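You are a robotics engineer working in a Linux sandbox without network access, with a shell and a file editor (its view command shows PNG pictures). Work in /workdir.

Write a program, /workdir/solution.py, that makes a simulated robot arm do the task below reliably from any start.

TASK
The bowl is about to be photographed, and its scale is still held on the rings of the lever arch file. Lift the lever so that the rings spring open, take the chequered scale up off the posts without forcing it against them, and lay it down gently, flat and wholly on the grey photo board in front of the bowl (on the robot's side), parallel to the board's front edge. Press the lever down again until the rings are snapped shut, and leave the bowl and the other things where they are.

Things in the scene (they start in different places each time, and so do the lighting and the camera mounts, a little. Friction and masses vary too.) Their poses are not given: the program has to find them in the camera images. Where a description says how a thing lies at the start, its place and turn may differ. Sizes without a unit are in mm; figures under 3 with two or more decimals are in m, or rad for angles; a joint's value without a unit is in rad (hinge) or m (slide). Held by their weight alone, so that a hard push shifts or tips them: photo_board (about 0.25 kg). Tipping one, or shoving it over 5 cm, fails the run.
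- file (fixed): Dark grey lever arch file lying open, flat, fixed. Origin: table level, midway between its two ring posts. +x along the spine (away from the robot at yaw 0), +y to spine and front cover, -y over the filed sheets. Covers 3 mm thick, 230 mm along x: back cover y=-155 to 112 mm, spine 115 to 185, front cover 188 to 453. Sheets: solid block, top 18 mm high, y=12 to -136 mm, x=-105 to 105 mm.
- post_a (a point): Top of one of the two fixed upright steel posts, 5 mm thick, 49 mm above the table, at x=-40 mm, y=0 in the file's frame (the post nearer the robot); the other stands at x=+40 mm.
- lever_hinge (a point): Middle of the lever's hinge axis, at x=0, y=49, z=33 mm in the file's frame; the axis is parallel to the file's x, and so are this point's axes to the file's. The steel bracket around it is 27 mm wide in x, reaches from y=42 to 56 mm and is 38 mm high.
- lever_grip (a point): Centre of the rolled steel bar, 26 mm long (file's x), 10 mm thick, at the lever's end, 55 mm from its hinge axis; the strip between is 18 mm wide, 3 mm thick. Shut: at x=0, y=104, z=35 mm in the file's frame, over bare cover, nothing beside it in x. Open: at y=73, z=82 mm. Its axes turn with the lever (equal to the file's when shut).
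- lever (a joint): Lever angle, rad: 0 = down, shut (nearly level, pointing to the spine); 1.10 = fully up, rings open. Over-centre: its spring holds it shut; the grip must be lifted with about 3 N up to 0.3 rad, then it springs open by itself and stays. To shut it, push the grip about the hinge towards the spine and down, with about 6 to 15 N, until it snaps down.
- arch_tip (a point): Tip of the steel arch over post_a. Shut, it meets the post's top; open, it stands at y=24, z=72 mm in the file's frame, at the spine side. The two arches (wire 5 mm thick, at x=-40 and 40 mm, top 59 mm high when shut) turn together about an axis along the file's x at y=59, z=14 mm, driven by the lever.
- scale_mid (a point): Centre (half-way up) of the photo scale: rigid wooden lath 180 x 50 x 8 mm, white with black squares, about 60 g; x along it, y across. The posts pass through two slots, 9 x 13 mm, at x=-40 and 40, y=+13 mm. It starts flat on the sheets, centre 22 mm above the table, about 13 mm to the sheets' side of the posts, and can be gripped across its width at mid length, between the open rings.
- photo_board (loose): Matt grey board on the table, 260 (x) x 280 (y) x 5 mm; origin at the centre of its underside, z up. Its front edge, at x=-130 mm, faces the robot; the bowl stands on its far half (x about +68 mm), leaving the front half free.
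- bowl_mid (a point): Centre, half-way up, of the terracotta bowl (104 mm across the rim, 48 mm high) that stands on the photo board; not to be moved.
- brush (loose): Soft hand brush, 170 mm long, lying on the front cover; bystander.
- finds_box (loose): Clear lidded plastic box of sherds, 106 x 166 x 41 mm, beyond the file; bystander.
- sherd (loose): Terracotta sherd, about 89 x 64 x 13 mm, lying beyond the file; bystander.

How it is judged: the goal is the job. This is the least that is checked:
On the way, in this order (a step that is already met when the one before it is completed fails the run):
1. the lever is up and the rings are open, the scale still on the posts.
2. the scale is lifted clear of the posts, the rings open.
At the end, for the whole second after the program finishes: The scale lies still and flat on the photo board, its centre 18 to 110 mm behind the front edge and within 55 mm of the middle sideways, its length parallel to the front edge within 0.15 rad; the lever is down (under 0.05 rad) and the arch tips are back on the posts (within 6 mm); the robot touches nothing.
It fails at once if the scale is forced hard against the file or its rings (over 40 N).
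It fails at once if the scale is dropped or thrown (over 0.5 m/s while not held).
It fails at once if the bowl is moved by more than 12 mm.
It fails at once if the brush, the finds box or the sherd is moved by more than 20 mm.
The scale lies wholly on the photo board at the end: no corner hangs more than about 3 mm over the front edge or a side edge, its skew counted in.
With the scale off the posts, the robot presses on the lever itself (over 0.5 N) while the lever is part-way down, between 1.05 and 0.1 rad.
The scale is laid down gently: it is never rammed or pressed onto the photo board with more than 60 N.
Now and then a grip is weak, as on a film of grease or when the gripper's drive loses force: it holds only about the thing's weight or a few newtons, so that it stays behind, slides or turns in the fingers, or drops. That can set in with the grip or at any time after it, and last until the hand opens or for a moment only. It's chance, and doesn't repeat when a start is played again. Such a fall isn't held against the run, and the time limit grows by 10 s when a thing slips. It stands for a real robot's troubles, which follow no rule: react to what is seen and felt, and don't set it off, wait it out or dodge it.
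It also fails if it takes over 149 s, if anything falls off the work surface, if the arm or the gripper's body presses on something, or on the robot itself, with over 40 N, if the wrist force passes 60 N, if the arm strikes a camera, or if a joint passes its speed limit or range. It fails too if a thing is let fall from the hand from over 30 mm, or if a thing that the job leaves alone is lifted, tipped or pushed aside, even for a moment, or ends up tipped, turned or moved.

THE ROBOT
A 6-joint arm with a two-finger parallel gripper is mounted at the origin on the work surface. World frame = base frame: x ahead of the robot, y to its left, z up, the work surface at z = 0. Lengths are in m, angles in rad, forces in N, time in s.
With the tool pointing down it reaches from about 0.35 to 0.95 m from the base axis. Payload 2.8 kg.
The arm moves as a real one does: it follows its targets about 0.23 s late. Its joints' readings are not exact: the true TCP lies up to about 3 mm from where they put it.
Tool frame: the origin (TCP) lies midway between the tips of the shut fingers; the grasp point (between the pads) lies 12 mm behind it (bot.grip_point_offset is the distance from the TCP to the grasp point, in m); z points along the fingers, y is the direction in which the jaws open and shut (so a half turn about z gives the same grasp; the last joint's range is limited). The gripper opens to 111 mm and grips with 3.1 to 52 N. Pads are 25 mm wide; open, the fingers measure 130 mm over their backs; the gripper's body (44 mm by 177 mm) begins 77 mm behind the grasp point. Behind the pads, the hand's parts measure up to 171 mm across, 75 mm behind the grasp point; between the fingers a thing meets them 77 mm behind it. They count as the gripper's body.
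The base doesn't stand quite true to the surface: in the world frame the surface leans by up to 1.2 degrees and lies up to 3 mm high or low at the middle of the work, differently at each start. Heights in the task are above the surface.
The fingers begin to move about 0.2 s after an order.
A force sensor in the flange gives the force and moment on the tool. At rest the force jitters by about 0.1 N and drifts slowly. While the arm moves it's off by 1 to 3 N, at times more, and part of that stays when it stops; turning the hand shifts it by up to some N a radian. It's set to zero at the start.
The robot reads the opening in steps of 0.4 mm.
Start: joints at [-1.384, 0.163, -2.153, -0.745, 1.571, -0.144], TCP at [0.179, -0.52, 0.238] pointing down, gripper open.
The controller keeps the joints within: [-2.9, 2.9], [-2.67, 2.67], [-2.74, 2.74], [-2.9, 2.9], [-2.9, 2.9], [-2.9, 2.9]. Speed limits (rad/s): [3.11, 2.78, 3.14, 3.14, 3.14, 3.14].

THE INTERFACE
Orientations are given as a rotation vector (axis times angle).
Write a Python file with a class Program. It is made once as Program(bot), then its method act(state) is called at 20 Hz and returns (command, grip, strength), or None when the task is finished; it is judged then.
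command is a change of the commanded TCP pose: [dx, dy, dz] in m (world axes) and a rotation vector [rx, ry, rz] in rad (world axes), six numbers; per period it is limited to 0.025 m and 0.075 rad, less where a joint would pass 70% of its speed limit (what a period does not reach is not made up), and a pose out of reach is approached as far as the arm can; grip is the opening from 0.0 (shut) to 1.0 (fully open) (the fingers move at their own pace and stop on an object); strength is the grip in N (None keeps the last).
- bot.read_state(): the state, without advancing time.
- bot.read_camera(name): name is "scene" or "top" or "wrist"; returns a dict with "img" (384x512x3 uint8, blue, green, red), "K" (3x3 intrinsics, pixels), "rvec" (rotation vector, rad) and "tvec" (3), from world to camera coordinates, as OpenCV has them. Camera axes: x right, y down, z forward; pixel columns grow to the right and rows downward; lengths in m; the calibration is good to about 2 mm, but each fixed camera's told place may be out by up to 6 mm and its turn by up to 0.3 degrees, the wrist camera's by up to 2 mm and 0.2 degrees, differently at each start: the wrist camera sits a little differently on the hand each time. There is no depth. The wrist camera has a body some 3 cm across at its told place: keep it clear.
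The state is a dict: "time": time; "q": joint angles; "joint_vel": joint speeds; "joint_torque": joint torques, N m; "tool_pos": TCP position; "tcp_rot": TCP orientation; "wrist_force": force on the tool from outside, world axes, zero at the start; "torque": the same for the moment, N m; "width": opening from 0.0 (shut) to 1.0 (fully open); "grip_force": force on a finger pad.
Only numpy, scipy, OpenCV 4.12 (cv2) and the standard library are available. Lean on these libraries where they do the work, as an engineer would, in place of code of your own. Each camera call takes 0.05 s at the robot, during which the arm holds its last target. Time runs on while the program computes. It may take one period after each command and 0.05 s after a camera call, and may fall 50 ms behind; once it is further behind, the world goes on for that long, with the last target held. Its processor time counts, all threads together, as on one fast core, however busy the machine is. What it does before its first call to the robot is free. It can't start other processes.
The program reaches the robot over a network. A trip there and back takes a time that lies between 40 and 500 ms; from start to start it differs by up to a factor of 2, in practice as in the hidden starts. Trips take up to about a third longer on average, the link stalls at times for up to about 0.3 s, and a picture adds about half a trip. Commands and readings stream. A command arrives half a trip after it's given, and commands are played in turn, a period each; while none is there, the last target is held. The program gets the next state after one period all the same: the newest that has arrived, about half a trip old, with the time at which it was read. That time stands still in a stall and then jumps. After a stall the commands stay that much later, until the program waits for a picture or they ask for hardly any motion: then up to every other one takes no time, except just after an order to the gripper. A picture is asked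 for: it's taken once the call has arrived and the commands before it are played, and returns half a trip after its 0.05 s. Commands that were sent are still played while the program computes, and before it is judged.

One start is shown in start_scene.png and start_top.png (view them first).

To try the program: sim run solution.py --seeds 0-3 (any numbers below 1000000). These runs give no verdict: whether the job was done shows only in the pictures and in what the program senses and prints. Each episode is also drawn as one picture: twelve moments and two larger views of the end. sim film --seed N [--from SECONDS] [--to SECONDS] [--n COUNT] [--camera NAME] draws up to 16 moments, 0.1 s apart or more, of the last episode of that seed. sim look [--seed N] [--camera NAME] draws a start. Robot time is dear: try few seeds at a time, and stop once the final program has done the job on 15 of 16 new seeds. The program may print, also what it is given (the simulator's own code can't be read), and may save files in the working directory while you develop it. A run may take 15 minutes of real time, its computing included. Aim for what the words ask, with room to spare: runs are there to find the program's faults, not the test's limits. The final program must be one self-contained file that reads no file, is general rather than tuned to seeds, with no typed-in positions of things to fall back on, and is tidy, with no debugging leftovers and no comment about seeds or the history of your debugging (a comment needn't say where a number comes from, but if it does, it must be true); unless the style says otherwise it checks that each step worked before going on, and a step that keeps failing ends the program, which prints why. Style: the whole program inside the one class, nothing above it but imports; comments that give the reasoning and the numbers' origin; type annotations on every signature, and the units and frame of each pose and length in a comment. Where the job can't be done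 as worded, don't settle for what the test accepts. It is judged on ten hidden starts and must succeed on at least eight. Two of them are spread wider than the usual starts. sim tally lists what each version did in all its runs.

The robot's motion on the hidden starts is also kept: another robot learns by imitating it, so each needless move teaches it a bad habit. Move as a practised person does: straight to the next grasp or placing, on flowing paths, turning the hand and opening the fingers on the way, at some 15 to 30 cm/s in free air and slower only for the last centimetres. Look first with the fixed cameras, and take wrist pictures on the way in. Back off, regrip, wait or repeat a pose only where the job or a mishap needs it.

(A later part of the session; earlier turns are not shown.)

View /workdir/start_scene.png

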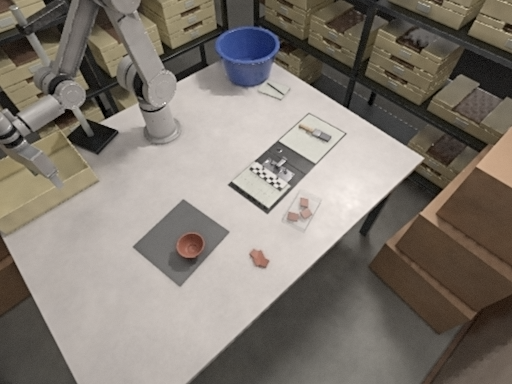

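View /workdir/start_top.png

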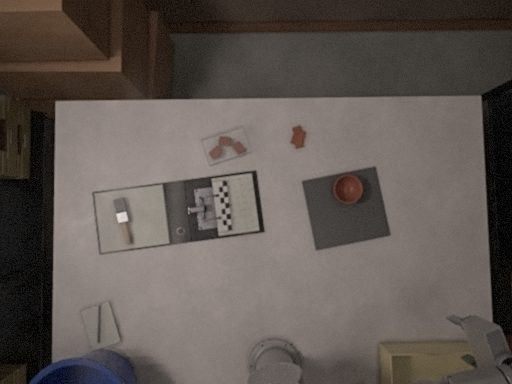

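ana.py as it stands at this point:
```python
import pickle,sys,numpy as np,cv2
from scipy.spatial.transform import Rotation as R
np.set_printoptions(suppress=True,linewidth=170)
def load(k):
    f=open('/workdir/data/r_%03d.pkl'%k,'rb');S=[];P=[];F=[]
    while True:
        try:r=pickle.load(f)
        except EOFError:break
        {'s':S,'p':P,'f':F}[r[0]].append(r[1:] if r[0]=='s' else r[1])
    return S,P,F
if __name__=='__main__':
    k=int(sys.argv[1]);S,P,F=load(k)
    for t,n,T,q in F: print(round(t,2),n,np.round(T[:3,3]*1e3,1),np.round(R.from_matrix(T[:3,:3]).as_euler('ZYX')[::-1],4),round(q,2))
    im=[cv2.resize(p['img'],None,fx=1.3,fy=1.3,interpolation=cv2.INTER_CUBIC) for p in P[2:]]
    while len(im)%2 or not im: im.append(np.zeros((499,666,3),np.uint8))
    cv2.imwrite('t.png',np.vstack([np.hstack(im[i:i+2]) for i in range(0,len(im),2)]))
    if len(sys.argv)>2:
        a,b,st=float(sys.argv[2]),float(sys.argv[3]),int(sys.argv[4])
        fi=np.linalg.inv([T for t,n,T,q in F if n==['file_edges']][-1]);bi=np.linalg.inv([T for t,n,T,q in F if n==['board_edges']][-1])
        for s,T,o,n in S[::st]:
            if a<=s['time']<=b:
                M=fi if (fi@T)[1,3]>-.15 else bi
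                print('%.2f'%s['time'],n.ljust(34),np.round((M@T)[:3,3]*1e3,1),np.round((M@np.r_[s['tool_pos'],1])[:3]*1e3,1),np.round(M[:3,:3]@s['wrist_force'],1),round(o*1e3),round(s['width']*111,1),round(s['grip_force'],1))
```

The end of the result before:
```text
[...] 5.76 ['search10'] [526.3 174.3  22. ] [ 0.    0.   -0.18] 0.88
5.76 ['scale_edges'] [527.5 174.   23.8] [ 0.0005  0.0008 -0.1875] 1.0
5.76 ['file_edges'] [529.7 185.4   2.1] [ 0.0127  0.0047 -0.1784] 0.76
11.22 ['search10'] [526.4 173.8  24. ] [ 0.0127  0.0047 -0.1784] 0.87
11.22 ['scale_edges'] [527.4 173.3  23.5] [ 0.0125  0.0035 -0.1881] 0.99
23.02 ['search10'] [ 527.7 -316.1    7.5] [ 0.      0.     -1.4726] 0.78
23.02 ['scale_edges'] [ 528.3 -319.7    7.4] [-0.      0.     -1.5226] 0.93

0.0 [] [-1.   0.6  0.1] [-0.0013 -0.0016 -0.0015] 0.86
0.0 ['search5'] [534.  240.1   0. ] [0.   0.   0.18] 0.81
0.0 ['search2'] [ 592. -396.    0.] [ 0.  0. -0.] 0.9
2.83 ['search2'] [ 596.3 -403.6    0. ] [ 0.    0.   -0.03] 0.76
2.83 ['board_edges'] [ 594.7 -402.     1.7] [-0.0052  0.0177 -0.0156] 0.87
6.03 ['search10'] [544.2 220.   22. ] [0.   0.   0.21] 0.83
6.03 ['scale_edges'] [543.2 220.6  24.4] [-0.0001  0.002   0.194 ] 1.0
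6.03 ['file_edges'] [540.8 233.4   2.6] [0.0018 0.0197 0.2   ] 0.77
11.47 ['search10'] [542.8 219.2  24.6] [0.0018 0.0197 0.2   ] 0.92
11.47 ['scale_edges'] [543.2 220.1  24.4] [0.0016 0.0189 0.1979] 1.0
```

```bash
cd /workdir; for k in 2 4; do python3 ana.py $k 12.8 27 3 | tail -n +10; echo; done;  for k in 1 3; do python3 ana.py $k 16.5 24 2 | tail -n +12; echo; done
```

```text
11.81 ['scale_edges'] [656.  108.   27.2] [-0.0041  0.0067 -0.1881] 1.0
12.93 move_scale/pick_scale/glide        [ -1.3 -13.5  73.6] [ -9.8 -13.3 111.3] [ 4.8 -0.4  0.3] 68 67.9 0.0
13.08 move_scale/pick_scale/glide        [  0.4 -13.5  51.6] [ -9.7 -13.3 111.3] [ 4.7 -0.1  0.2] 68 67.9 0.0
13.23 move_scale/pick_scale/glide        [  0.4 -13.5  34.2] [ -9.5 -13.3 111.5] [ 4.8 -0.   0.3] 68 67.9 0.0
13.38 move_scale/pick_scale/glide        [  0.4 -13.5  25.8] [ -8.1 -13.3 110.3] [4.3 0.5 1.1] 68 67.9 0.0
13.53 move_scale/pick_scale/glide        [  0.4 -13.5  21.7] [ -7.7 -14.1  93.4] [ 5.1 -0.7 -0.2] 68 67.9 0.0
13.68 move_scale/pick_scale/glide        [  0.4 -13.5  20.7] [ -4.2 -14.4  71.2] [3.6 0.7 0.5] 68 67.9 0.0
13.83 move_scale/pick_scale/grasp        [  0.4 -13.5  20.7] [ -3.  -14.7  49.8] [ 5.6 -0.2  0.4] 0 67.9 0.0
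13.98 move_scale/pick_scale/grasp        [  0.4 -13.5  20.7] [ -1.7 -14.4  34.6] [4.8 0.1 1. ] 0 67.9 0.0
14.13 move_scale/pick_scale/grasp        [  0.4 -13.5  20.7] [ -0.3 -14.1  27.2] [5.2 0.2 0.4] 0 67.9 0.0
14.28 move_scale/pick_scale/grasp        [  0.4 -13.5  20.7] [  0.4 -13.9  23.7] [ 4.9 -0.7 -0.4] 0 67.9 0.0
14.43 move_scale/pick_scale/grasp        [  0.4 -13.5  20.7] [  0.7 -13.9  22.4] [ 5.2 -0.5  0.4] 0 67.5 0.0
14.58 move_scale/pick_scale/grasp        [  0.4 -13.5  20.7] [  0.8 -13.9  22. ] [ 5.3 -0.2  0.7] 0 52.7 0.0
14.73 move_scale/lay_scale/glide         [  0.4 -13.5  21.6] [  0.9 -13.8  22. ] [ 4.  -0.3  3.2] 0 49.9 10.0
14.88 move_scale/lay_scale/glide         [  0.3 -13.4  24.5] [  1.  -13.8  21.9] [ 3.4 -0.7  5.4] 0 49.9 10.0
15.03 move_scale/lay_scale/glide         [  0.2 -13.2  28.2] [  1.  -13.8  21.9] [ 2.9 -0.7  6.5] 0 49.9 10.0
15.18 move_scale/lay_scale/glide         [  0.  -13.1  32.5] [  1.  -13.8  21.9] [ 2.8 -1.3  6.5] 0 49.9 10.0
15.33 move_scale/lay_scale/glide         [  0.  -13.   38.7] [  1.  -13.8  21.9] [ 3.1 -1.2  6.3] 0 49.9 10.0
15.48 move_scale/lay_scale/glide         [  0.  -13.   46.2] [  1.  -13.8  21.9] [ 2.8 -1.2  6.4] 0 49.9 10.0
15.63 move_scale/lay_scale/glide         [  0.  -13.   53.7] [  1.  -13.8  22. ] [ 4.9 -0.8 -0.5] 0 49.9 10.0
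15.78 move_scale/lay_scale/glide         [ -0.1 -18.4  60.2] [  0.8 -13.8  25.7] [ 4.6 -1.4 -0.2] 0 49.9 10.0
15.93 move_scale/lay_scale/glide         [ -4.7 -40.8  62.8] [  2.2 -13.5  33.8] [ 5.3 -0.1 -1. ] 0 49.9 10.0
16.08 move_scale/lay_scale/glide         [-17.7 -76.8  61.5] [  2.6 -13.4  41. ] [ 1.9 -1.3 -1.4] 0 49.9 10.0
16.23 move_scale/lay_scale/glide         [ -33.4 -115.7   59.3] [  1.9 -13.6  48. ] [ 3.7 -1.3 -0.8] 0 49.9 10.0
16.38 move_scale/lay_scale/glide         [ 66.  340.8  59.3] [134.1 473.7  58.2] [ 4.5 -1.3 -1. ] 0 49.9 10.0
16.53 move_scale/lay_scale/glide         [ 45.3 304.4  56.8] [131.2 466.7  63.4] [ 5.9 -1.1 -0.6] 0 49.9 10.0
16.68 move_scale/lay_scale/glide         [ 24.6 267.9  54.2] [120.3 444.2  63.2] [ 6.5 -2.6 -0.2] 0 49.9 10.0
16.83 move_scale/lay_scale/glide         [  3.9 231.4  51.7] [104.7 412.6  62.6] [ 2.2 -0.5  1.4] 0 49.9 10.0
16.98 move_scale/lay_scale/glide         [-16.8 195.   49.2] [ 85.7 377.4  60.7] [ 3.5 -1.8  0.9] 0 49.9 10.0
17.13 move_scale/lay_scale/glide         [-37.5 158.5  46.6] [ 65.5 341.3  58.3] [ 2.1 -2.2 -0.2] 0 49.9 10.0
17.28 move_scale/lay_scale/glide         [-56.3 122.7  43.8] [ 45.  305.1  55.9] [ 1.6 -0.8  1.1] 0 49.9 10.0
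17.43 move_scale/lay_scale/glide         [-64.5  90.4  39.6] [ 24.4 268.8  53.4] [ 1.1 -1.1 -0.8] 0 49.9 10.0
17.58 move_scale/lay_scale/glide         [-65.   60.7  34.3] [  3.8 232.5  50.9] [ 1.2  1.8 -0.4] 0 49.9 10.0
17.73 move_scale/lay_scale/glide         [-65.   31.2  28.9] [-16.7 196.3  48.5] [ 2.6 -0.1  0.4] 0 49.9 10.0
17.88 move_scale/lay_scale/glide         [-65.    7.6  23.4] [-36.5 159.8  47.4] [-0.2  3.  -1. ] 0 49.9 10.0
18.03 move_scale/lay_scale/glide         [-65.    0.1  17.6] [-52.2 124.1  47.4] [-0.   0.5  2. ] 0 49.9 10.0
18.18 move_scale/lay_scale/glide         [-65.    0.   12.7] [-63.9  94.4  42.3] [-0.4  0.8 -0.4] 0 49.9 10.0
18.33 move_scale/lay_scale/glide         [-65.    0.    9.4] [-65.2  63.3  38.6] [ 1.1  1.5 -2.8] 0 49.9 10.0
18.48 move_scale/lay_scale/glide         [-65.    0.    7.1] [-65.2  33.8  32.9] [ 0.1  2.2 -0.1] 0 49.9 10.0
18.63 move_scale/lay_scale/glide         [-65.    0.    6.4] [-65.2  12.2  25.2] [-0.4  2.5  0.4] 0 49.9 10.0
18.78 move_scale/lay_scale               [-65.    0.    6.4] [-65.9   4.   17.7] [-0.6  1.7 -1.1] 0 49.9 10.0
18.93 move_scale/lay_scale               [-65.    0.    6.4] [-66.3   2.4  12.1] [-0.1  2.   0.4] 0 49.9 10.0
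19.08 move_scale/lay_scale               [-65.    0.    6.4] [-65.2   0.7   9.9] [-1.1  3.   7.8] 0 49.9 10.0
19.23 move_scale/lay_scale               [-65.    0.    6.4] [-64.2  -0.6   9.1] [-2.6  4.5 12.2] 0 49.9 6.0
19.38 move_scale/lay_scale               [-65.    0.    6.4] [-64.2  -0.8   8.4] [-2.5  3.5 12.6] 0 49.9 6.0
19.53 move_scale/lay_scale               [-65.    0.    6.4] [-64.1  -0.8   8.2] [-2.5  4.  13.3] 0 49.9 6.0
19.68 move_scale/lay_scale               [-65.    0.    5.5] [-64.1  -0.9   8.2] [-2.1  3.7 12.8] 0 49.9 6.0
19.83 move_scale/lay_scale               [-65.    0.    5.5] [-64.1  -0.8   8.2] [-2.3  3.9 13.6] 0 49.9 6.0
19.98 move_scale/lay_scale               [-65.    0.    5.5] [-64.1  -0.8   8.2] [-2.2  4.2 13.3] 0 49.9 6.0
20.13 move_scale/lay_scale               [-65.    0.    5.5] [-64.1  -0.8   8.2] [-2.3  4.1 13.4] 0 49.9 6.0
20.28 move_scale/lay_scale               [-65.    0.    5.5] [-64.1  -0.9   8. ] [-1.9  3.2 12.9] 0 49.9 6.0
20.43 move_scale/lay_scale               [-65.    0.    5.5] [-64.1  -0.9   7.6] [-1.9  4.6 12.3] 0 49.9 6.0
20.58 move_scale/lay_scale               [-65.    0.    4.6] [-64.   -1.    7.5] [-1.8  4.4 13.5] 0 49.9 6.0
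20.73 move_scale/lay_scale               [-65.    0.    4.6] [-64.   -1.    7.5] [-1.8  4.5 13.5] 0 49.9 6.0
20.88 move_scale/lay_scale               [-65.    0.    4.6] [-64.   -1.    7.5] [-1.9  4.7 13.4] 0 49.9 6.0
21.03 move_scale/lay_scale               [-65.    0.    4.6] [-64.   -1.    7.4] [-2.   4.6 13.6] 0 49.9 6.0
21.18 move_scale/lay_scale               [-65.    0.    4.6] [-64.   -1.    7.4] [-0.1  2.5 12.8] 0 49.9 6.0
21.33 move_scale/lay_scale               [-65.    0.    4.6] [-64.   -1.    6.8] [-0.4  1.5 12.6] 0 49.9 6.0
21.48 move_scale/lay_scale               [-65.    0.    3.7] [-64.   -1.    6.6] [-2.3  4.2 13.6] 0 49.9 6.0
21.63 move_scale/lay_scale               [-65.    0.    3.7] [-64.   -1.    6.6] [-2.6  4.  13.8] 0 49.9 6.0
21.78 move_scale/lay_scale               [-65.    0.    3.7] [-64.   -1.    6.6] [-2.6  4.1 13.8] 0 49.9 6.0
21.93 move_scale/lay_scale               [-65.    0.    3.7] [-64.   -1.    6.6] [-2.5  3.9 14. ] 0 49.9 6.0
22.08 move_scale/lay_scale               [-65.    0.    3.7] [-64.   -1.    6.6] [-2.8  4.1 14. ] 0 49.9 6.0
22.23 move_scale/lay_scale               [-65.    0.    3.7] [-64.   -1.    6.1] [-0.4  2.  12.9] 0 49.9 6.0
22.38 move_scale/lay_scale               [-65.    0.    3.7] [-63.9  -1.    5.8] [-1.5  3.4 12.6] 0 49.9 6.0
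22.53 move_scale/lay_scale               [-65.    0.    2.8] [-64.   -1.1   5.7] [-2.4  4.1 13.7] 0 49.9 6.0
22.68 move_scale/lay_scale               [-65.    0.    2.8] [-63.9  -1.1   5.7] [-2.5  3.9 13.7] 0 49.9 6.0
22.83 move_scale/lay_scale               [-65.    0.    2.8] [-64.   -1.    5.7] [-2.6  3.9 13.7] 0 49.9 6.0
22.98 move_scale/lay_scale               [-65.    0.    2.8] [-63.9  -1.    5.7] [-2.4  3.8 13.6] 0 49.9 6.0
23.13 move_scale/lay_scale               [-65.    0.    2.8] [-63.9  -1.1   5.6] [-4.4  5.6 19.4] 0 49.9 9.2
23.28 move_scale/lay_scale               [-65.    0.    2.8] [-63.7  -1.3   5.6] [-4.4  6.  23.5] 0 49.9 12.1
23.43 move_scale/lay_scale               [-65.    0.    1.9] [-63.7  -1.3   5.6] [-5.2  6.3 24.1] 0 49.9 12.2
23.58 move_scale/lay_scale               [-65.    0.    1.9] [-63.7  -1.3   5.6] [-5.   5.9 24.1] 0 49.9 12.2
23.73 move_scale/lay_scale               [-65.    0.    1.9] [-63.7  -1.3   5.6] [-5.3  6.3 24.8] 0 49.9 12.3
23.88 move_scale/lay_scale               [-65.    0.    1.9] [-63.7  -1.3   5.6] [-5.4  6.5 24.5] 0 49.9 12.3
24.03 move_scale/lay_scale               [-65.    0.    1.9] [-63.6  -1.4   5.6] [-5.   6.3 25.6] 0 49.9 13.2
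24.18 move_scale/lay_scale               [-65.    0.    1.9] [-63.1  -2.    5.6] [-5.   7.1 29.5] 0 49.9 15.9
24.33 move_scale/lay_scale               [-65.   0.   1.] [-63.   -2.1   5.6] [-5.8  7.5 30.4] 0 49.9 16.4
24.48 move_scale/lay_scale               [-65.   0.   1.] [-63.   -2.1   5.6] [-5.9  7.7 30.8] 0 49.9 16.5
24.63 move_scale/lay_scale               [-65.   0.   1.] [-63.   -2.1   5.6] [-6.2  7.6 30.8] 0 49.9 16.8
24.78 move_scale/lay_scale               [-65.   0.   1.] [-63.   -2.1   5.6] [-6.   7.4 30.9] 0 49.9 16.8
24.93 move_scale/lay_scale               [-65.   0.   1.] [-63.   -2.1   5.6] [-6.   7.8 30.8] 0 49.9 16.8
25.08 move_scale/lay_scale               [-65.   0.   1.] [-62.8  -2.4   5.5] [-6.2  8.5 38.1] 0 49.9 20.5
25.23 move_scale/lay_scale               [-65.   0.   1.] [-62.7  -2.5   5.5] [-7.4  9.6 40.6] 0 49.9 21.4
25.38 move_scale/lay_scale               [-65.    0.    0.1] [-62.7  -2.5   5.5] [-6.3  7.9 38.7] 0 49.9 20.9
25.53 move_scale/lay_scale               [-65.    0.    0.1] [-62.7  -2.5   5.5] [-7.5  9.  40.3] 0 49.9 21.4
25.68 move_scale/lay_scale               [-65.    0.    0.1] [-62.7  -2.5   5.5] [-7.5  9.  40.6] 0 49.9 21.4
25.83 move_scale/lay_scale               [-65.    0.    0.1] [-62.7  -2.5   5.5] [-7.4  9.3 40.3] 0 49.9 21.4
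25.98 move_scale/lay_scale               [-65.    0.    0.1] [-62.5  -2.9   5.5] [-7.   9.2 41.5] 0 49.9 22.2
26.13 move_scale/lay_scale               [-65.    0.    0.1] [-62.1  -3.4   5.5] [-7.6 10.  45.1] 0 49.9 23.9
26.28                                    [-65.    0.   -0.8] [-62.   -3.5   5.5] [-7.5  9.9 44.9] 0 49.9 23.9

11.47 ['scale_edges'] [543.2 220.1  24.4] [0.0016 0.0189 0.1979] 1.0
12.93 move_scale/pick_scale/glide        [ -0.7 -13.5  21.8] [ -7.6 -13.9  78.4] [4.8 8.  1.6] 68 67.9 0.0
13.07 move_scale/pick_scale/glide        [ -0.7 -13.5  19.8] [ -5.9 -14.1  56.7] [3.8 9.1 0.1] 68 67.9 0.0
13.22 move_scale/pick_scale/grasp        [ -0.7 -13.5  19.8] [ -5.9 -14.2  37.7] [5.  7.8 0. ] 0 67.9 0.0
13.38 move_scale/pick_scale/grasp        [ -0.7 -13.5  19.8] [ -3.6 -14.1  27.6] [4.1 8.4 0.2] 0 67.9 0.0
13.53 move_scale/pick_scale/grasp        [ -0.7 -13.5  19.8] [ -1.7 -14.   23.4] [ 4.   8.1 -0.3] 0 67.9 0.0
13.68 move_scale/pick_scale/grasp        [ -0.7 -13.5  19.8] [ -0.9 -14.   21.6] [3.8 7.8 0.1] 0 67.9 0.0
13.82 move_scale/pick_scale/grasp        [ -0.7 -13.5  19.8] [ -0.6 -14.   21.1] [ 4.1  8.4 -0.8] 0 58.7 0.0
13.97 move_scale/lay_scale/glide         [ -0.7 -13.5  20.1] [ -0.4 -14.   21. ] [2.7 8.3 2.4] 0 49.9 10.0
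14.12 move_scale/lay_scale/glide         [ -0.5 -13.4  22.3] [ -0.3 -14.   20.9] [1.7 8.5 5. ] 0 49.9 10.0
14.28 move_scale/lay_scale/glide         [ -0.3 -13.2  26. ] [ -0.3 -14.   20.9] [1.3 8.6 5.7] 0 49.9 10.0
14.43 move_scale/lay_scale/glide         [ -0.1 -13.1  29.9] [ -0.3 -14.   20.9] [1.4 8.4 5.7] 0 49.9 10.0
14.57 move_scale/lay_scale/glide         [ -0.  -13.   35.4] [ -0.3 -14.   21. ] [1.3 8.5 5.9] 0 49.9 10.0
14.72 move_scale/lay_scale/glide         [ -0.  -13.   42.7] [ -0.3 -14.   21. ] [2.9 8.6 1. ] 0 49.9 10.0
14.88 move_scale/lay_scale/glide         [  0.  -13.   50.2] [ -1.  -14.   23.1] [ 3.8  8.2 -0.9] 0 49.9 10.0
15.03 move_scale/lay_scale/glide         [  0.  -14.5  57.4] [  0.2 -14.   30.1] [ 3.6  6.6 -1.1] 0 49.9 10.0
15.18 move_scale/lay_scale/glide         [ -0.9 -28.1  62.2] [  0.7 -13.9  36.7] [ 3.8  7.7 -1.7] 0 49.9 10.0
15.32 move_scale/lay_scale/glide         [ -6.6 -60.4  62.6] [  1.1 -13.9  44. ] [ 3.9  7.6 -2.1] 0 49.9 10.0
15.47 move_scale/lay_scale/glide         [ -16.1 -100.8   60.8] [  1.2 -13.8  51.6] [ 3.5  7.2 -0.6] 0 49.9 10.0
15.62 move_scale/lay_scale/glide         [ -25.7 -141.6   58.9] [  2.2 -16.   59.2] [ 2.6  9.1 -1.5] 0 49.9 10.0
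15.78 move_scale/lay_scale/glide         [-59.3 448.5  59.6] [-57.1 602.7  65.9] [ 2.3  9.6 -3.1] 0 49.9 10.0
15.93 move_scale/lay_scale/glide         [-60.  406.6  57.6] [-58.7 570.5  63.8] [ 3.   8.9 -0.1] 0 49.9 10.0
16.07 move_scale/lay_scale/glide         [-60.7 364.6  55.5] [-58.4 531.7  62.6] [ 1.2  5.3 -3. ] 0 49.9 10.0
16.23 move_scale/lay_scale/glide         [-61.4 322.7  53.5] [-58.8 490.7  60.7] [ 1.4  7.2 -1.7] 0 49.9 10.0
16.38 move_scale/lay_scale/glide         [-62.1 280.7  51.5] [-59.4 449.1  59. ] [ 2.7  5.4 -0.4] 0 49.9 10.0
16.52 move_scale/lay_scale/glide         [-62.8 238.8  49.5] [-59.4 407.3  58.7] [ 1.7  4.3 -2.8] 0 49.9 10.0
16.68 move_scale/lay_scale/glide         [-63.5 196.8  47.4] [-59.3 365.3  59.3] [2.5 3.2 0.3] 0 49.9 10.0
16.82 move_scale/lay_scale/glide         [-64.2 154.9  45.4] [-63.8 324.4  55.8] [ 1.7  4.5 -2.9] 0 49.9 10.0
16.98 move_scale/lay_scale/glide         [-64.8 115.4  42.7] [-63.6 282.5  54.7] [0.5 1.4 0.6] 0 49.9 10.0
17.12 move_scale/lay_scale/glide         [-65.   82.6  38.2] [-63.6 240.5  53.4] [ 0.6  2.1 -0.9] 0 49.9 10.0
17.27 move_scale/lay_scale/glide         [-65.   53.   32.9] [-64.3 198.7  51.5] [ 0.  -0.8 -1.8] 0 49.9 10.0
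17.43 move_scale/lay_scale/glide         [-65.   23.9  27.5] [-64.9 157.2  49.4] [-1.7 -1.  -2.4] 0 49.9 10.0
17.57 move_scale/lay_scale/glide         [-65.    4.2  21.9] [-65.6 118.6  46.7] [-1.4  0.  -1.3] 0 49.9 10.0
17.73 move_scale/lay_scale/glide         [-65.    0.   16.2] [-66.   85.2  42.4] [-0.3  2.5 -0.6] 0 49.9 10.0
17.88 move_scale/lay_scale/glide         [-65.    0.   11.8] [-66.2  54.7  37.3] [-0.5 -0.4 -0. ] 0 49.9 10.0
18.02 move_scale/lay_scale/glide         [-65.    0.    8.7] [-66.4  27.   32. ] [-1.4  0.  -1.1] 0 49.9 10.0
18.18 move_scale/lay_scale/glide         [-65.    0.    6.8] [-65.8   8.6  25.1] [-1.3 -1.  -0.2] 0 49.9 10.0
18.32 move_scale/lay_scale/glide         [-65.    0.    6.4] [-66.1   3.   16.8] [-1.5 -0.7 -0.4] 0 49.9 10.0
18.48 move_scale/lay_scale               [-65.    0.    6.4] [-66.5   2.2  11.1] [-2.1 -0.8 -0.7] 0 49.9 10.0
18.62 move_scale/lay_scale               [-65.    0.    6.4] [-65.5   0.7   9.1] [-1.8 -0.9 -0.8] 0 49.9 10.0
18.77 move_scale/lay_scale               [-65.    0.    6.4] [-64.4  -0.6   8.8] [-2.9  0.8  8.6] 0 49.9 6.0
18.93 move_scale/lay_scale               [-65.    0.    6.4] [-64.   -0.9   8.7] [-2.9  0.7 10.3] 0 49.9 6.0
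19.07 move_scale/lay_scale               [-65.    0.    6.4] [-64.   -1.    8.7] [-3.1  0.4 10.9] 0 49.9 6.0
19.23 move_scale/lay_scale               [-65.    0.    6.4] [-63.9  -1.    8.7] [-3.2  0.5 10.9] 0 49.9 6.0
19.38 move_scale/lay_scale               [-65.    0.    5.5] [-63.9  -1.1   8.7] [-3.5  0.6 11.3] 0 49.9 6.0
19.52 move_scale/lay_scale               [-65.    0.    5.5] [-63.9  -1.1   8.7] [-3.4  0.5 11.1] 0 49.9 6.0
19.68 move_scale/lay_scale               [-65.    0.    5.5] [-63.9  -1.1   8.7] [-3.5  0.8 11.3] 0 49.9 6.0
19.82 move_scale/lay_scale               [-65.    0.    5.5] [-63.9  -1.1   8.6] [-3.1 -0.  11.6] 0 49.9 6.0
< truncated lines 141-187 >
...le/glide         [-64.   98.6  40.8] [-14.3 265.3  50.4] [-1.2  2.3 -3.2] 0 49.9 10.0
16.99 move_scale/lay_scale/glide         [-65.   78.2  37.5] [-23.7 239.4  50.2] [-0.  -0.4 -0.3] 0 49.9 10.0
17.09 move_scale/lay_scale/glide         [-65.   58.5  33.9] [-32.  212.7  49.9] [0.1 2.4 0.2] 0 49.9 10.0
17.19 move_scale/lay_scale/glide         [-65.   38.8  30.4] [-40.7 186.2  49.1] [ 1.6  1.2 -1.6] 0 49.9 10.0
17.29 move_scale/lay_scale/glide         [-65.   19.9  26.8] [-49.1 160.   48.3] [ 0.8 -0.8 -2.8] 0 49.9 10.0
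17.39 move_scale/lay_scale/glide         [-65.    6.3  23.1] [-56.4 134.5  47.3] [-0.  -1.7 -2. ] 0 49.9 10.0
17.49 move_scale/lay_scale/glide         [-65.    0.7  19.2] [-61.4 110.9  45.5] [-0.6 -0.1 -3.9] 0 49.9 10.0
17.59 move_scale/lay_scale/glide         [-65.    0.   15.5] [-64.2  89.2  42.8] [-0.3  0.4 -2.1] 0 49.9 10.0
17.69 move_scale/lay_scale/glide         [-65.    0.   12.5] [-65.5  68.8  39.5] [ 1.1 -1.1  0.2] 0 49.9 10.0
17.79 move_scale/lay_scale/glide         [-65.    0.   10.2] [-66.  49.  36.] [ 1.   0.6 -0.3] 0 49.9 10.0
17.89 move_scale/lay_scale/glide         [-65.    0.    8.4] [-66.4  30.5  32.5] [-0.9 -0.3 -1.3] 0 49.9 10.0
17.99 move_scale/lay_scale/glide         [-65.    0.    7.1] [-66.7  16.1  28.8] [ 1.  -0.8 -1.8] 0 49.9 10.0
18.09 move_scale/lay_scale/glide         [-65.    0.    6.5] [-66.3   6.9  24.5] [-0.7  0.1 -0.4] 0 49.9 10.0
18.19 move_scale/lay_scale               [-65.    0.    6.5] [-66.1   3.2  19.1] [ 1.1 -3.  -1.3] 0 49.9 10.0
18.29 move_scale/lay_scale               [-65.    0.    6.5] [-66.3   2.5  14. ] [ 1.   0.1 -0.9] 0 49.9 10.0
18.39 move_scale/lay_scale               [-65.    0.    6.5] [-66.4   2.3  10.5] [-0.3 -1.1 -1.2] 0 49.9 10.0
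18.49 move_scale/lay_scale               [-65.    0.    6.5] [-65.7   1.1   9.2] [ 0.3 -1.1 -1.1] 0 49.9 10.0
18.59 move_scale/lay_scale               [-65.    0.    6.5] [-65.3   0.6   8.1] [ 0.2 -0.4 -1. ] 0 49.9 6.0
18.69 move_scale/lay_scale               [-65.    0.    6.5] [-65.1   0.1   7.5] [-0.2  0.4 -0.9] 0 49.9 6.0
18.79 move_scale/lay_scale               [-65.    0.    6.5] [-65.   -0.1   7.4] [ 0.2  0.4 -0.8] 0 49.9 6.0
18.89 move_scale/lay_scale               [-65.    0.    6.5] [-64.9  -0.3   7.3] [ 0.2  0.2 -0.6] 0 49.9 6.0
18.99 move_scale/lay_scale               [-65.    0.    6.5] [-64.9  -0.4   7.3] [ 0.3  0.1 -0.6] 0 49.9 6.0
19.09 move_scale/lay_scale               [-65.    0.    5.6] [-64.9  -0.4   7.3] [ 0.1  0.1 -0.6] 0 49.9 6.0
19.19 move_scale/lay_scale               [-65.    0.    5.6] [-64.9  -0.4   7.2] [-0.   0.2 -0.7] 0 49.9 6.0
19.29 move_scale/lay_scale               [-65.    0.    5.6] [-64.9  -0.4   7.2] [-0.  -0.2 -0.6] 0 49.9 6.0
19.39 move_scale/lay_scale               [-65.    0.    5.6] [-64.9  -0.4   7.1] [ 0.1 -0.1 -0.5] 0 49.9 6.0
19.49 move_scale/lay_scale               [-65.    0.    5.6] [-64.9  -0.4   7.1] [-0.1 -0.1 -0.2] 0 49.9 6.0
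19.59 move_scale/lay_scale               [-65.    0.    5.6] [-64.9  -0.4   7.1] [ 0.1 -0.1 -0.3] 0 49.9 6.0
19.69 move_scale/lay_scale               [-65.    0.    5.6] [-64.9  -0.4   6.8] [ 0.6 -0.   0.5] 0 49.9 6.0
19.79 move_scale/lay_scale/release/pause [-65.    0.    5.6] [-64.7  -0.7   6.7] [-0.4  0.4  4.5] 68 49.9 6.0
19.89 move_scale/lay_scale/release/pause [-65.    0.    5.6] [-64.7  -0.7   6.7] [-0.2  0.5  4.4] 68 49.9 6.0
19.99 shut_rings/glide                   [-65.    0.    7.6] [-64.7  -0.7   6.7] [-0.1  0.6  4.9] 68 49.9 6.0
20.09 shut_rings/glide                   [-65.    0.   15.1] [-64.7  -0.7   6.7] [-0.3  0.8  5.6] 68 49.9 6.0
20.19 shut_rings/glide                   [-64.8   0.6  27.8] [-64.7  -0.7   6.7] [-0.3  0.7  5.5] 68 49.9 6.0
20.29 shut_rings/glide                   [-63.2   7.2  39.7] [-64.7  -0.7   6.7] [-0.4  0.7  5.4] 68 49.9 6.0
20.39 shut_rings/glide                   [-58.7  24.4  46.6] [-64.8  -0.6   6.6] [-0.2  0.  -0.8] 0 55.1 0.0
20.49 shut_rings/glide                   [-52.3  49.6  49.8] [-64.7  -0.7   6.6] [ 0.3  0.  -0.6] 0 65.1 0.0
20.59 shut_rings/glide                   [-45.4  76.6  52.1] [-64.7  -0.7   6.8] [ 0.5  0.  -0.9] 0 67.5 0.0
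20.69 shut_rings/glide                   [-38.4 103.6  54.4] [-64.8  -0.5  10.5] [-1.7 -0.9 -2. ] 0 67.9 0.0
20.79 shut_rings/glide                   [-31.5 130.6  56.8] [-63.9  -1.2  22.8] [ 0.3 -2.  -2.7] 0 67.9 0.0
20.89 shut_rings/glide                   [-24.6 157.7  59.1] [-64.4   2.2  36.6] [-0.1 -2.1  1. ] 0 67.9 0.0
20.99 shut_rings/glide                   [-17.6 184.7  61.4] [-61.1  16.2  45.6] [-0.7 -0.7  0.3] 0 63.1 0.0
21.09 shut_rings/glide                   [-10.7 211.7  63.7] [-56.3  39.7  48. ] [-1.3 -1.6 -1.7] 0 51.5 0.0
21.19 shut_rings/glide                   [ -3.8 238.8  66. ] [-49.7  64.3  50.8] [ 1.4 -0.2 -0.8] 0 39.5 0.0
21.29 shut_rings/glide                   [  3.2 265.8  68.3] [-42.8  90.3  53.2] [-0.1 -0.6 -0. ] 0 27.1 0.0
21.39 shut_rings/glide                   [ 10.1 292.8  70.6] [-35.8 116.9  55.6] [-1.4  0.9  0.9] 0 14.8 0.0
21.49 shut_rings/glide                   [ 17.  319.9  72.9] [-28.7 143.7  58. ] [1.9 1.  0.3] 0 3.2 0.0
21.59 shut_rings/glide                   [ 24.  346.9  75.2] [-21.8 170.5  60.3] [-1.2 -0.8  0.8] 0 0.4 0.0
21.69 shut_rings/glide                   [ 30.9 373.9  77.5] [-14.8 197.4  62.6] [ 0.7 -0.4  1.4] 0 0.4 0.0
21.79 shut_rings/glide                   [ 37.8 400.9  79.9] [ -7.8 224.3  64.9] [ 0.5 -0.9 -0.5] 0 0.4 0.0
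21.89 shut_rings/glide                   [ -11.  -125.9   89.9] [ -30.  -307.2   72.7] [ 0.8 -1.  -1.5] 0 0.4 0.0
21.99 shut_rings/glide                   [ -8.1 -98.1  92.5] [ -27.  -279.6   75.3] [-0.4 -0.1 -3.1] 0 0.4 0.0
22.09 shut_rings/glide                   [ -5.2 -70.4  95.2] [ -23.4 -252.2   78.7] [ 0.5 -2.  -1.8] 0 0.4 0.0
22.19 shut_rings/glide                   [ -2.6 -43.7  97.3] [ -18.8 -225.    82.8] [ 0.6 -0.7 -0. ] 0 0.4 0.0
22.29 shut_rings/glide                   [ -0.7 -21.   97. ] [ -17.5 -196.9   84.8] [-0.1 -0.9  0.9] 0 0.4 0.0
22.39 shut_rings/glide                   [-0.1 -3.7 93.7] [ -17.9 -168.9   85.8] [-1.4  0.8 -1.7] 0 0.4 0.0
22.49 shut_rings/glide                   [ 0.  10.7 88.7] [ -15.2 -141.4   88.3] [-0.8 -0.5  1.3] 0 0.4 0.0
22.59 shut_rings/glide                   [ 0.  24.7 83.5] [ -12. -114.   91.] [ 0.7 -2.   0.5] 0 0.4 0.0
22.69 shut_rings/glide                   [-0.  37.5 78.9] [ -9.1 -86.7  93.5] [ 0.2 -1.4  1.8] 0 0.4 0.0
22.79 shut_rings/glide                   [ 0.  47.1 75.5] [ -6.2 -60.4  95.9] [ 1.   0.6 -0.7] 0 0.4 0.0
22.89 shut_rings/glide                   [ 0.  53.7 72.9] [ -3.2 -36.8  99. ] [-1.  -0.3 -0.3] 0 0.4 0.0
22.99 shut_rings/glide                   [-0.  58.9 70.2] [ -1.  -17.   99.7] [ 1.1 -1.5 -0.8] 0 0.4 0.0
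23.09 shut_rings/glide                   [-0.  63.8 66.7] [-0.8 -0.4 95.9] [-0.5 -0.2 -1.3] 0 0.4 0.0
23.19 shut_rings/glide                   [-0.  68.1 62.6] [-1.  14.6 89.9] [ 0.9 -0.4 -0.2] 0 0.4 0.0
23.29 shut_rings/glide                   [-0.  71.9 58. ] [-1.4 28.3 82.9] [ 0.8 -0.8 -0.9] 0 0.4 0.0
23.39 shut_rings/glide                   [-0.  74.9 52.9] [-2.1 39.4 77. ] [ 0.8 -1.  -0.8] 0 0.4 0.0
23.49 shut_rings/glide                   [ 0.  77.3 47.5] [-1.3 48.1 74.1] [ 0.4 -0.8 -0.8] 0 0.4 0.0
23.59 shut_rings/glide                   [-0.  78.8 42.6] [-0.5 54.5 71.8] [-3.1 -6.7  3.3] 0 0.4 3.3
23.69 shut_rings/glide                   [ 0.  79.4 39.9] [-0.3 59.7 68.8] [-6.1 -4.9  6.7] 0 0.4 3.5
23.79 shut_rings/glide                   [-0.  79.6 39.1] [-0.2 64.6 65.2] [-5.7 -3.2  6.6] 0 0.4 3.6
23.89 shut_rings/pause                   [-0.  79.6 39.1] [-0.1 68.9 60.9] [-4.4 -1.1  7.5] 0 0.4 3.3
23.99 shut_rings/glide                   [ 0.  79.6 39.7] [-0.1 72.4 56.1] [-4.6 -1.8  5.9] 0 0.4 2.8

23.02 ['scale_edges'] [ 528.3 -319.7    7.4] [-0.      0.     -1.5226] 0.93
16.52 move_scale/lay_scale/glide         [-65.   59.6  34.1] [-60.7 210.8  52.7] [ 0.7 -2.2 -1. ] 0 49.9 10.0
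16.62 move_scale/lay_scale/glide         [-65.   40.   30.6] [-61.8 182.9  51.5] [-0.5  0.8 -1.6] 0 49.9 10.0
16.73 move_scale/lay_scale/glide         [-65.   20.9  27. ] [-63.5 155.6  49.5] [-2.4 -2.1 -1.2] 0 49.9 10.0
16.82 move_scale/lay_scale/glide         [-65.    6.9  23.3] [-64.9 129.6  47.4] [-1.6 -0.9  0.6] 0 49.9 10.0
16.93 move_scale/lay_scale/glide         [-65.    0.8  19.4] [-65.8 105.9  44.8] [-1.1 -1.4  1.7] 0 49.9 10.0
17.02 move_scale/lay_scale/glide         [-65.    0.   15.7] [-66.3  84.4  41.6] [ 1.4 -0.7 -0.6] 0 49.9 10.0
17.12 move_scale/lay_scale/glide         [-65.    0.   12.7] [-66.2  63.6  38.2] [-1.4  0.4 -1.8] 0 49.9 10.0
17.23 move_scale/lay_scale/glide         [-65.    0.   10.4] [-66.   43.7  34.1] [-0.4  0.1 -1. ] 0 49.9 10.0
17.32 move_scale/lay_scale/glide         [-65.    0.    8.5] [-66.   25.7  30. ] [-0.4  0.2  0.2] 0 49.9 10.0
17.43 move_scale/lay_scale/glide         [-65.    0.    7.1] [-65.6  12.3  25.6] [ 0.1 -0.6 -1.3] 0 49.9 10.0
17.52 move_scale/lay_scale/glide         [-65.    0.    6.6] [-65.7   5.3  20.7] [-0.6 -0.3 -0.2] 0 49.9 10.0
17.62 move_scale/lay_scale               [-65.   -0.    6.5] [-66.2   3.   15.9] [ 0.1 -1.6  0.3] 0 49.9 10.0
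17.73 move_scale/lay_scale               [-65.   -0.    6.5] [-66.6   2.4  12. ] [-0.9 -1.1 -1.2] 0 49.9 10.0
17.82 move_scale/lay_scale               [-65.   -0.    6.5] [-65.8   1.3  10.5] [-0.2 -0.3 -0.2] 0 49.9 10.0
17.93 move_scale/lay_scale               [-65.   -0.    6.5] [-65.4   0.6   9. ] [-0.9 -0.8 -0.3] 0 49.9 10.0
18.02 move_scale/lay_scale/release/pause [-65.   -0.    6.5] [-64.9  -0.1   8.4] [-1.  -0.9  5.3] 68 49.9 6.0
18.12 move_scale/lay_scale/release/pause [-65.   -0.    6.5] [-64.5  -0.5   8.2] [-1.3  0.6  8. ] 68 49.9 6.0
18.23 shut_rings/glide                   [-65.   0.   7.] [-64.5  -0.6   7.9] [ 0.5 -0.8  1.9] 68 49.9 6.0
18.32 shut_rings/glide                   [-65.   -0.   11.5] [-64.7  -0.5   7.4] [ 0.1 -0.3  1.7] 68 49.9 6.0
18.43 shut_rings/glide                   [-65.   0.  22.] [-64.9  -0.4   7.2] [-0.4 -0.2  1.5] 68 49.9 6.0
18.52 shut_rings/glide                   [-64.8   2.8  35.3] [-64.9  -0.4   7.1] [-0.4  0.1  1.3] 68 49.9 6.0
18.62 shut_rings/glide                   [-64.2  14.8  45.2] [-64.9  -0.4   7.1] [-0.3 -0.4  0.8] 0 53.5 0.0
18.73 shut_rings/glide                   [-63.   37.4  50.7] [-64.9  -0.4   7.1] [-0.3 -0.1  0.8] 0 63.9 0.0
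18.82 shut_rings/glide                   [-61.5  64.8  54.1] [-64.9  -0.4   7.1] [-0.4 -0.  -0. ] 0 67.5 0.0
18.93 shut_rings/glide                   [-60.   92.6  57.4] [-64.7  -0.7  10.5] [-0.4 -0.1 -1.7] 0 67.9 0.0
19.02 shut_rings/glide                   [-58.6 120.3  60.6] [-63.8  -1.4  21.7] [-0.8 -1.1 -2.2] 0 67.9 0.0
19.12 shut_rings/glide                   [-57.1 148.1  63.9] [-64.9   0.6  35.6] [ 0.4 -3.1  0.5] 0 67.9 0.0
19.23 shut_rings/glide                   [-55.6 175.9  67.2] [-64.4  12.9  46.2] [-0.1 -2.6  1.1] 0 64.7 0.0
19.32 shut_rings/glide                   [-54.1 203.6  70.4] [-63.6  35.   51.1] [-0.1 -1.6  0.3] 0 53.5 0.0
19.43 shut_rings/glide                   [-52.6 231.4  73.7] [-63.2  60.8  53.5] [-0.6 -0.7 -2.7] 0 41.5 0.0
19.52 shut_rings/glide                   [-51.1 259.2  76.9] [-61.5  87.2  57.1] [-0.9 -2.1 -0.8] 0 29.1 0.0
19.62 shut_rings/glide                   [-49.6 287.   80.2] [-59.9 114.3  60.5] [ 0.6 -2.7 -1.9] 0 16.8 0.0
19.73 shut_rings/glide                   [-48.2 314.7  83.5] [-58.3 141.7  63.8] [-0.8 -2.7  0.7] 0 4.8 0.0
19.82 shut_rings/glide                   [-46.7 342.5  86.7] [-56.8 169.2  67.1] [-0.1 -1.2  0.3] 0 0.4 0.0
19.93 shut_rings/glide                   [  20.  -130.    87.5] [  50.4 -301.3   68.7] [-2.4 -1.4 -0.6] 0 0.4 0.0
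20.02 shut_rings/glide                   [  15.  -102.6   90.6] [  45.6 -274.1   71.9] [-0.9 -1.6  0.6] 0 0.4 0.0
20.12 shut_rings/glide                   [ 10.  -75.2  93.7] [  41.3 -247.    75.5] [-0.1 -1.5 -0.5] 0 0.4 0.0
20.23 shut_rings/glide                   [  5.2 -48.3  96.5] [  37.7 -219.7   79.8] [ 0.8 -0.5 -1.7] 0 0.4 0.0
20.32 shut_rings/glide                   [  1.7 -24.8  97.2] [  33.7 -192.3   83.6] [ 1.3 -3.   0.5] 0 0.4 0.0
20.43 shut_rings/glide                   [ 0.2 -6.7 94.6] [  28.2 -164.9   86.3] [-0.6 -2.1  0.3] 0 0.4 0.0
20.52 shut_rings/glide                   [-0.   7.9 89.7] [  20.3 -137.9   87.7] [-1.8 -1.5 -1.9] 0 0.4 0.0
20.62 shut_rings/glide                   [-0.  22.  84.5] [  13.9 -110.9   89.8] [-1.7 -0.6 -1.2] 0 0.4 0.0
20.73 shut_rings/glide                   [ 0.  35.1 79.7] [  9.4 -83.9  93. ] [ 0.3 -0.3 -0.2] 0 0.4 0.0
20.82 shut_rings/glide                   [-0.  45.4 76.1] [  5.4 -58.1  95.6] [-2.6 -1.5  0.5] 0 0.4 0.0
20.93 shut_rings/glide                   [-0.  52.5 73.4] [  3.1 -35.   98.7] [-1.6 -1.2  1.3] 0 0.4 0.0
21.02 shut_rings/glide                   [ 0.  57.9 70.8] [  2.3 -15.7  99.6] [-0.3  1.1  1.7] 0 0.4 0.0
21.12 shut_rings/glide                   [-0.  62.9 67.5] [ 1.4  0.6 95.8] [-0.8 -1.7  0.3] 0 0.4 0.0
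21.23 shut_rings/glide                   [-0.  67.3 63.5] [ 1.1 16.2 89.7] [-3.4 -0.1  0.4] 0 0.4 0.0
21.32 shut_rings/glide                   [-0.  71.2 59. ] [ 0.5 29.9 82.6] [-0.7 -0.1  0.7] 0 0.4 0.0
21.43 shut_rings/glide                   [ 0.  74.4 54. ] [-0.1 40.7 77.4] [-0.3 -0.8  0.2] 0 0.4 0.0
21.52 shut_rings/glide                   [-0.  76.9 48.5] [-0.1 49.  74.3] [-0.5 -1.  -0.3] 0 0.4 0.0
21.62 shut_rings/glide                   [ 0.  78.5 43.5] [-0.  55.3 71.6] [-2.2 -5.5  5.2] 0 0.4 3.2
21.73 shut_rings/glide                   [-0.  79.4 40.3] [-0.  60.6 68.3] [-1.4 -4.3 10.2] 0 0.4 3.6
21.82 shut_rings/glide                   [ 0.  79.6 39.2] [ 0.  65.3 64.4] [-0.1 -3.8  8.9] 0 0.4 3.6
21.93 shut_rings/pause                   [ 0.  79.6 39.1] [-0.  69.5 60.1] [ 0.3 -1.2  9.3] 0 0.4 3.3
22.02 shut_rings/pause                   [ 0.  79.6 39.1] [-0.1 73.  55.2] [ 1.2 -1.3  7.9] 0 0.4 2.6
22.12 shut_rings/glide                   [ 0.  79.6 41.2] [-0.3 75.4 49.7] [1.9 0.  5.5] 0 0.4 1.8
22.23 shut_rings/glide                   [-0.  79.6 48.7] [-0.8 76.8 44.5] [ 1.1 -1.1  1.4] 0 0.4 0.7
22.32 shut_rings/glide                   [ 0.  79.7 61.6] [-1.5 77.5 40.6] [-0.4 -1.8  0.4] 0 0.4 0.0
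22.43 shut_rings/glide                   [-0.  79.8 76.6] [-1.1 78.2 39.4] [-0.5 -2.4 -0.3] 0 0.4 0.0
22.52 shut_rings/glide                   [-0.  79.9 91.4] [-0.4 78.8 39.7] [-0.6 -2.1 -0.4] 0 0.4 0.0
22.62 shut_rings/glide                   [  0.  80. 103.] [-0.3 78.9 39.9] [-0.6 -2.5 -0.5] 0 0.4 0.0
22.73 shut_rings/glide                   [ -0.   80.  108.8] [-0.  79.1 41. ] [-0.4 -1.7  0.3] 0 0.4 0.0
22.82 shut_rings/glide                   [  0.  80. 110.] [-0.6 78.8 47. ] [-0.2 -1.2 -1.4] 0 0.4 0.0
22.93 shut_rings/look_from_wrist/pause   [  0.  80. 110.] [ 0.3 79.5 61. ] [-0.7 -2.1 -0.8] 0 0.4 0.0
23.02                                    [  0.  80. 110.] [ 0.8 80.  76.6] [-1.  -2.4  0.8] 0 0.4 0.0
```

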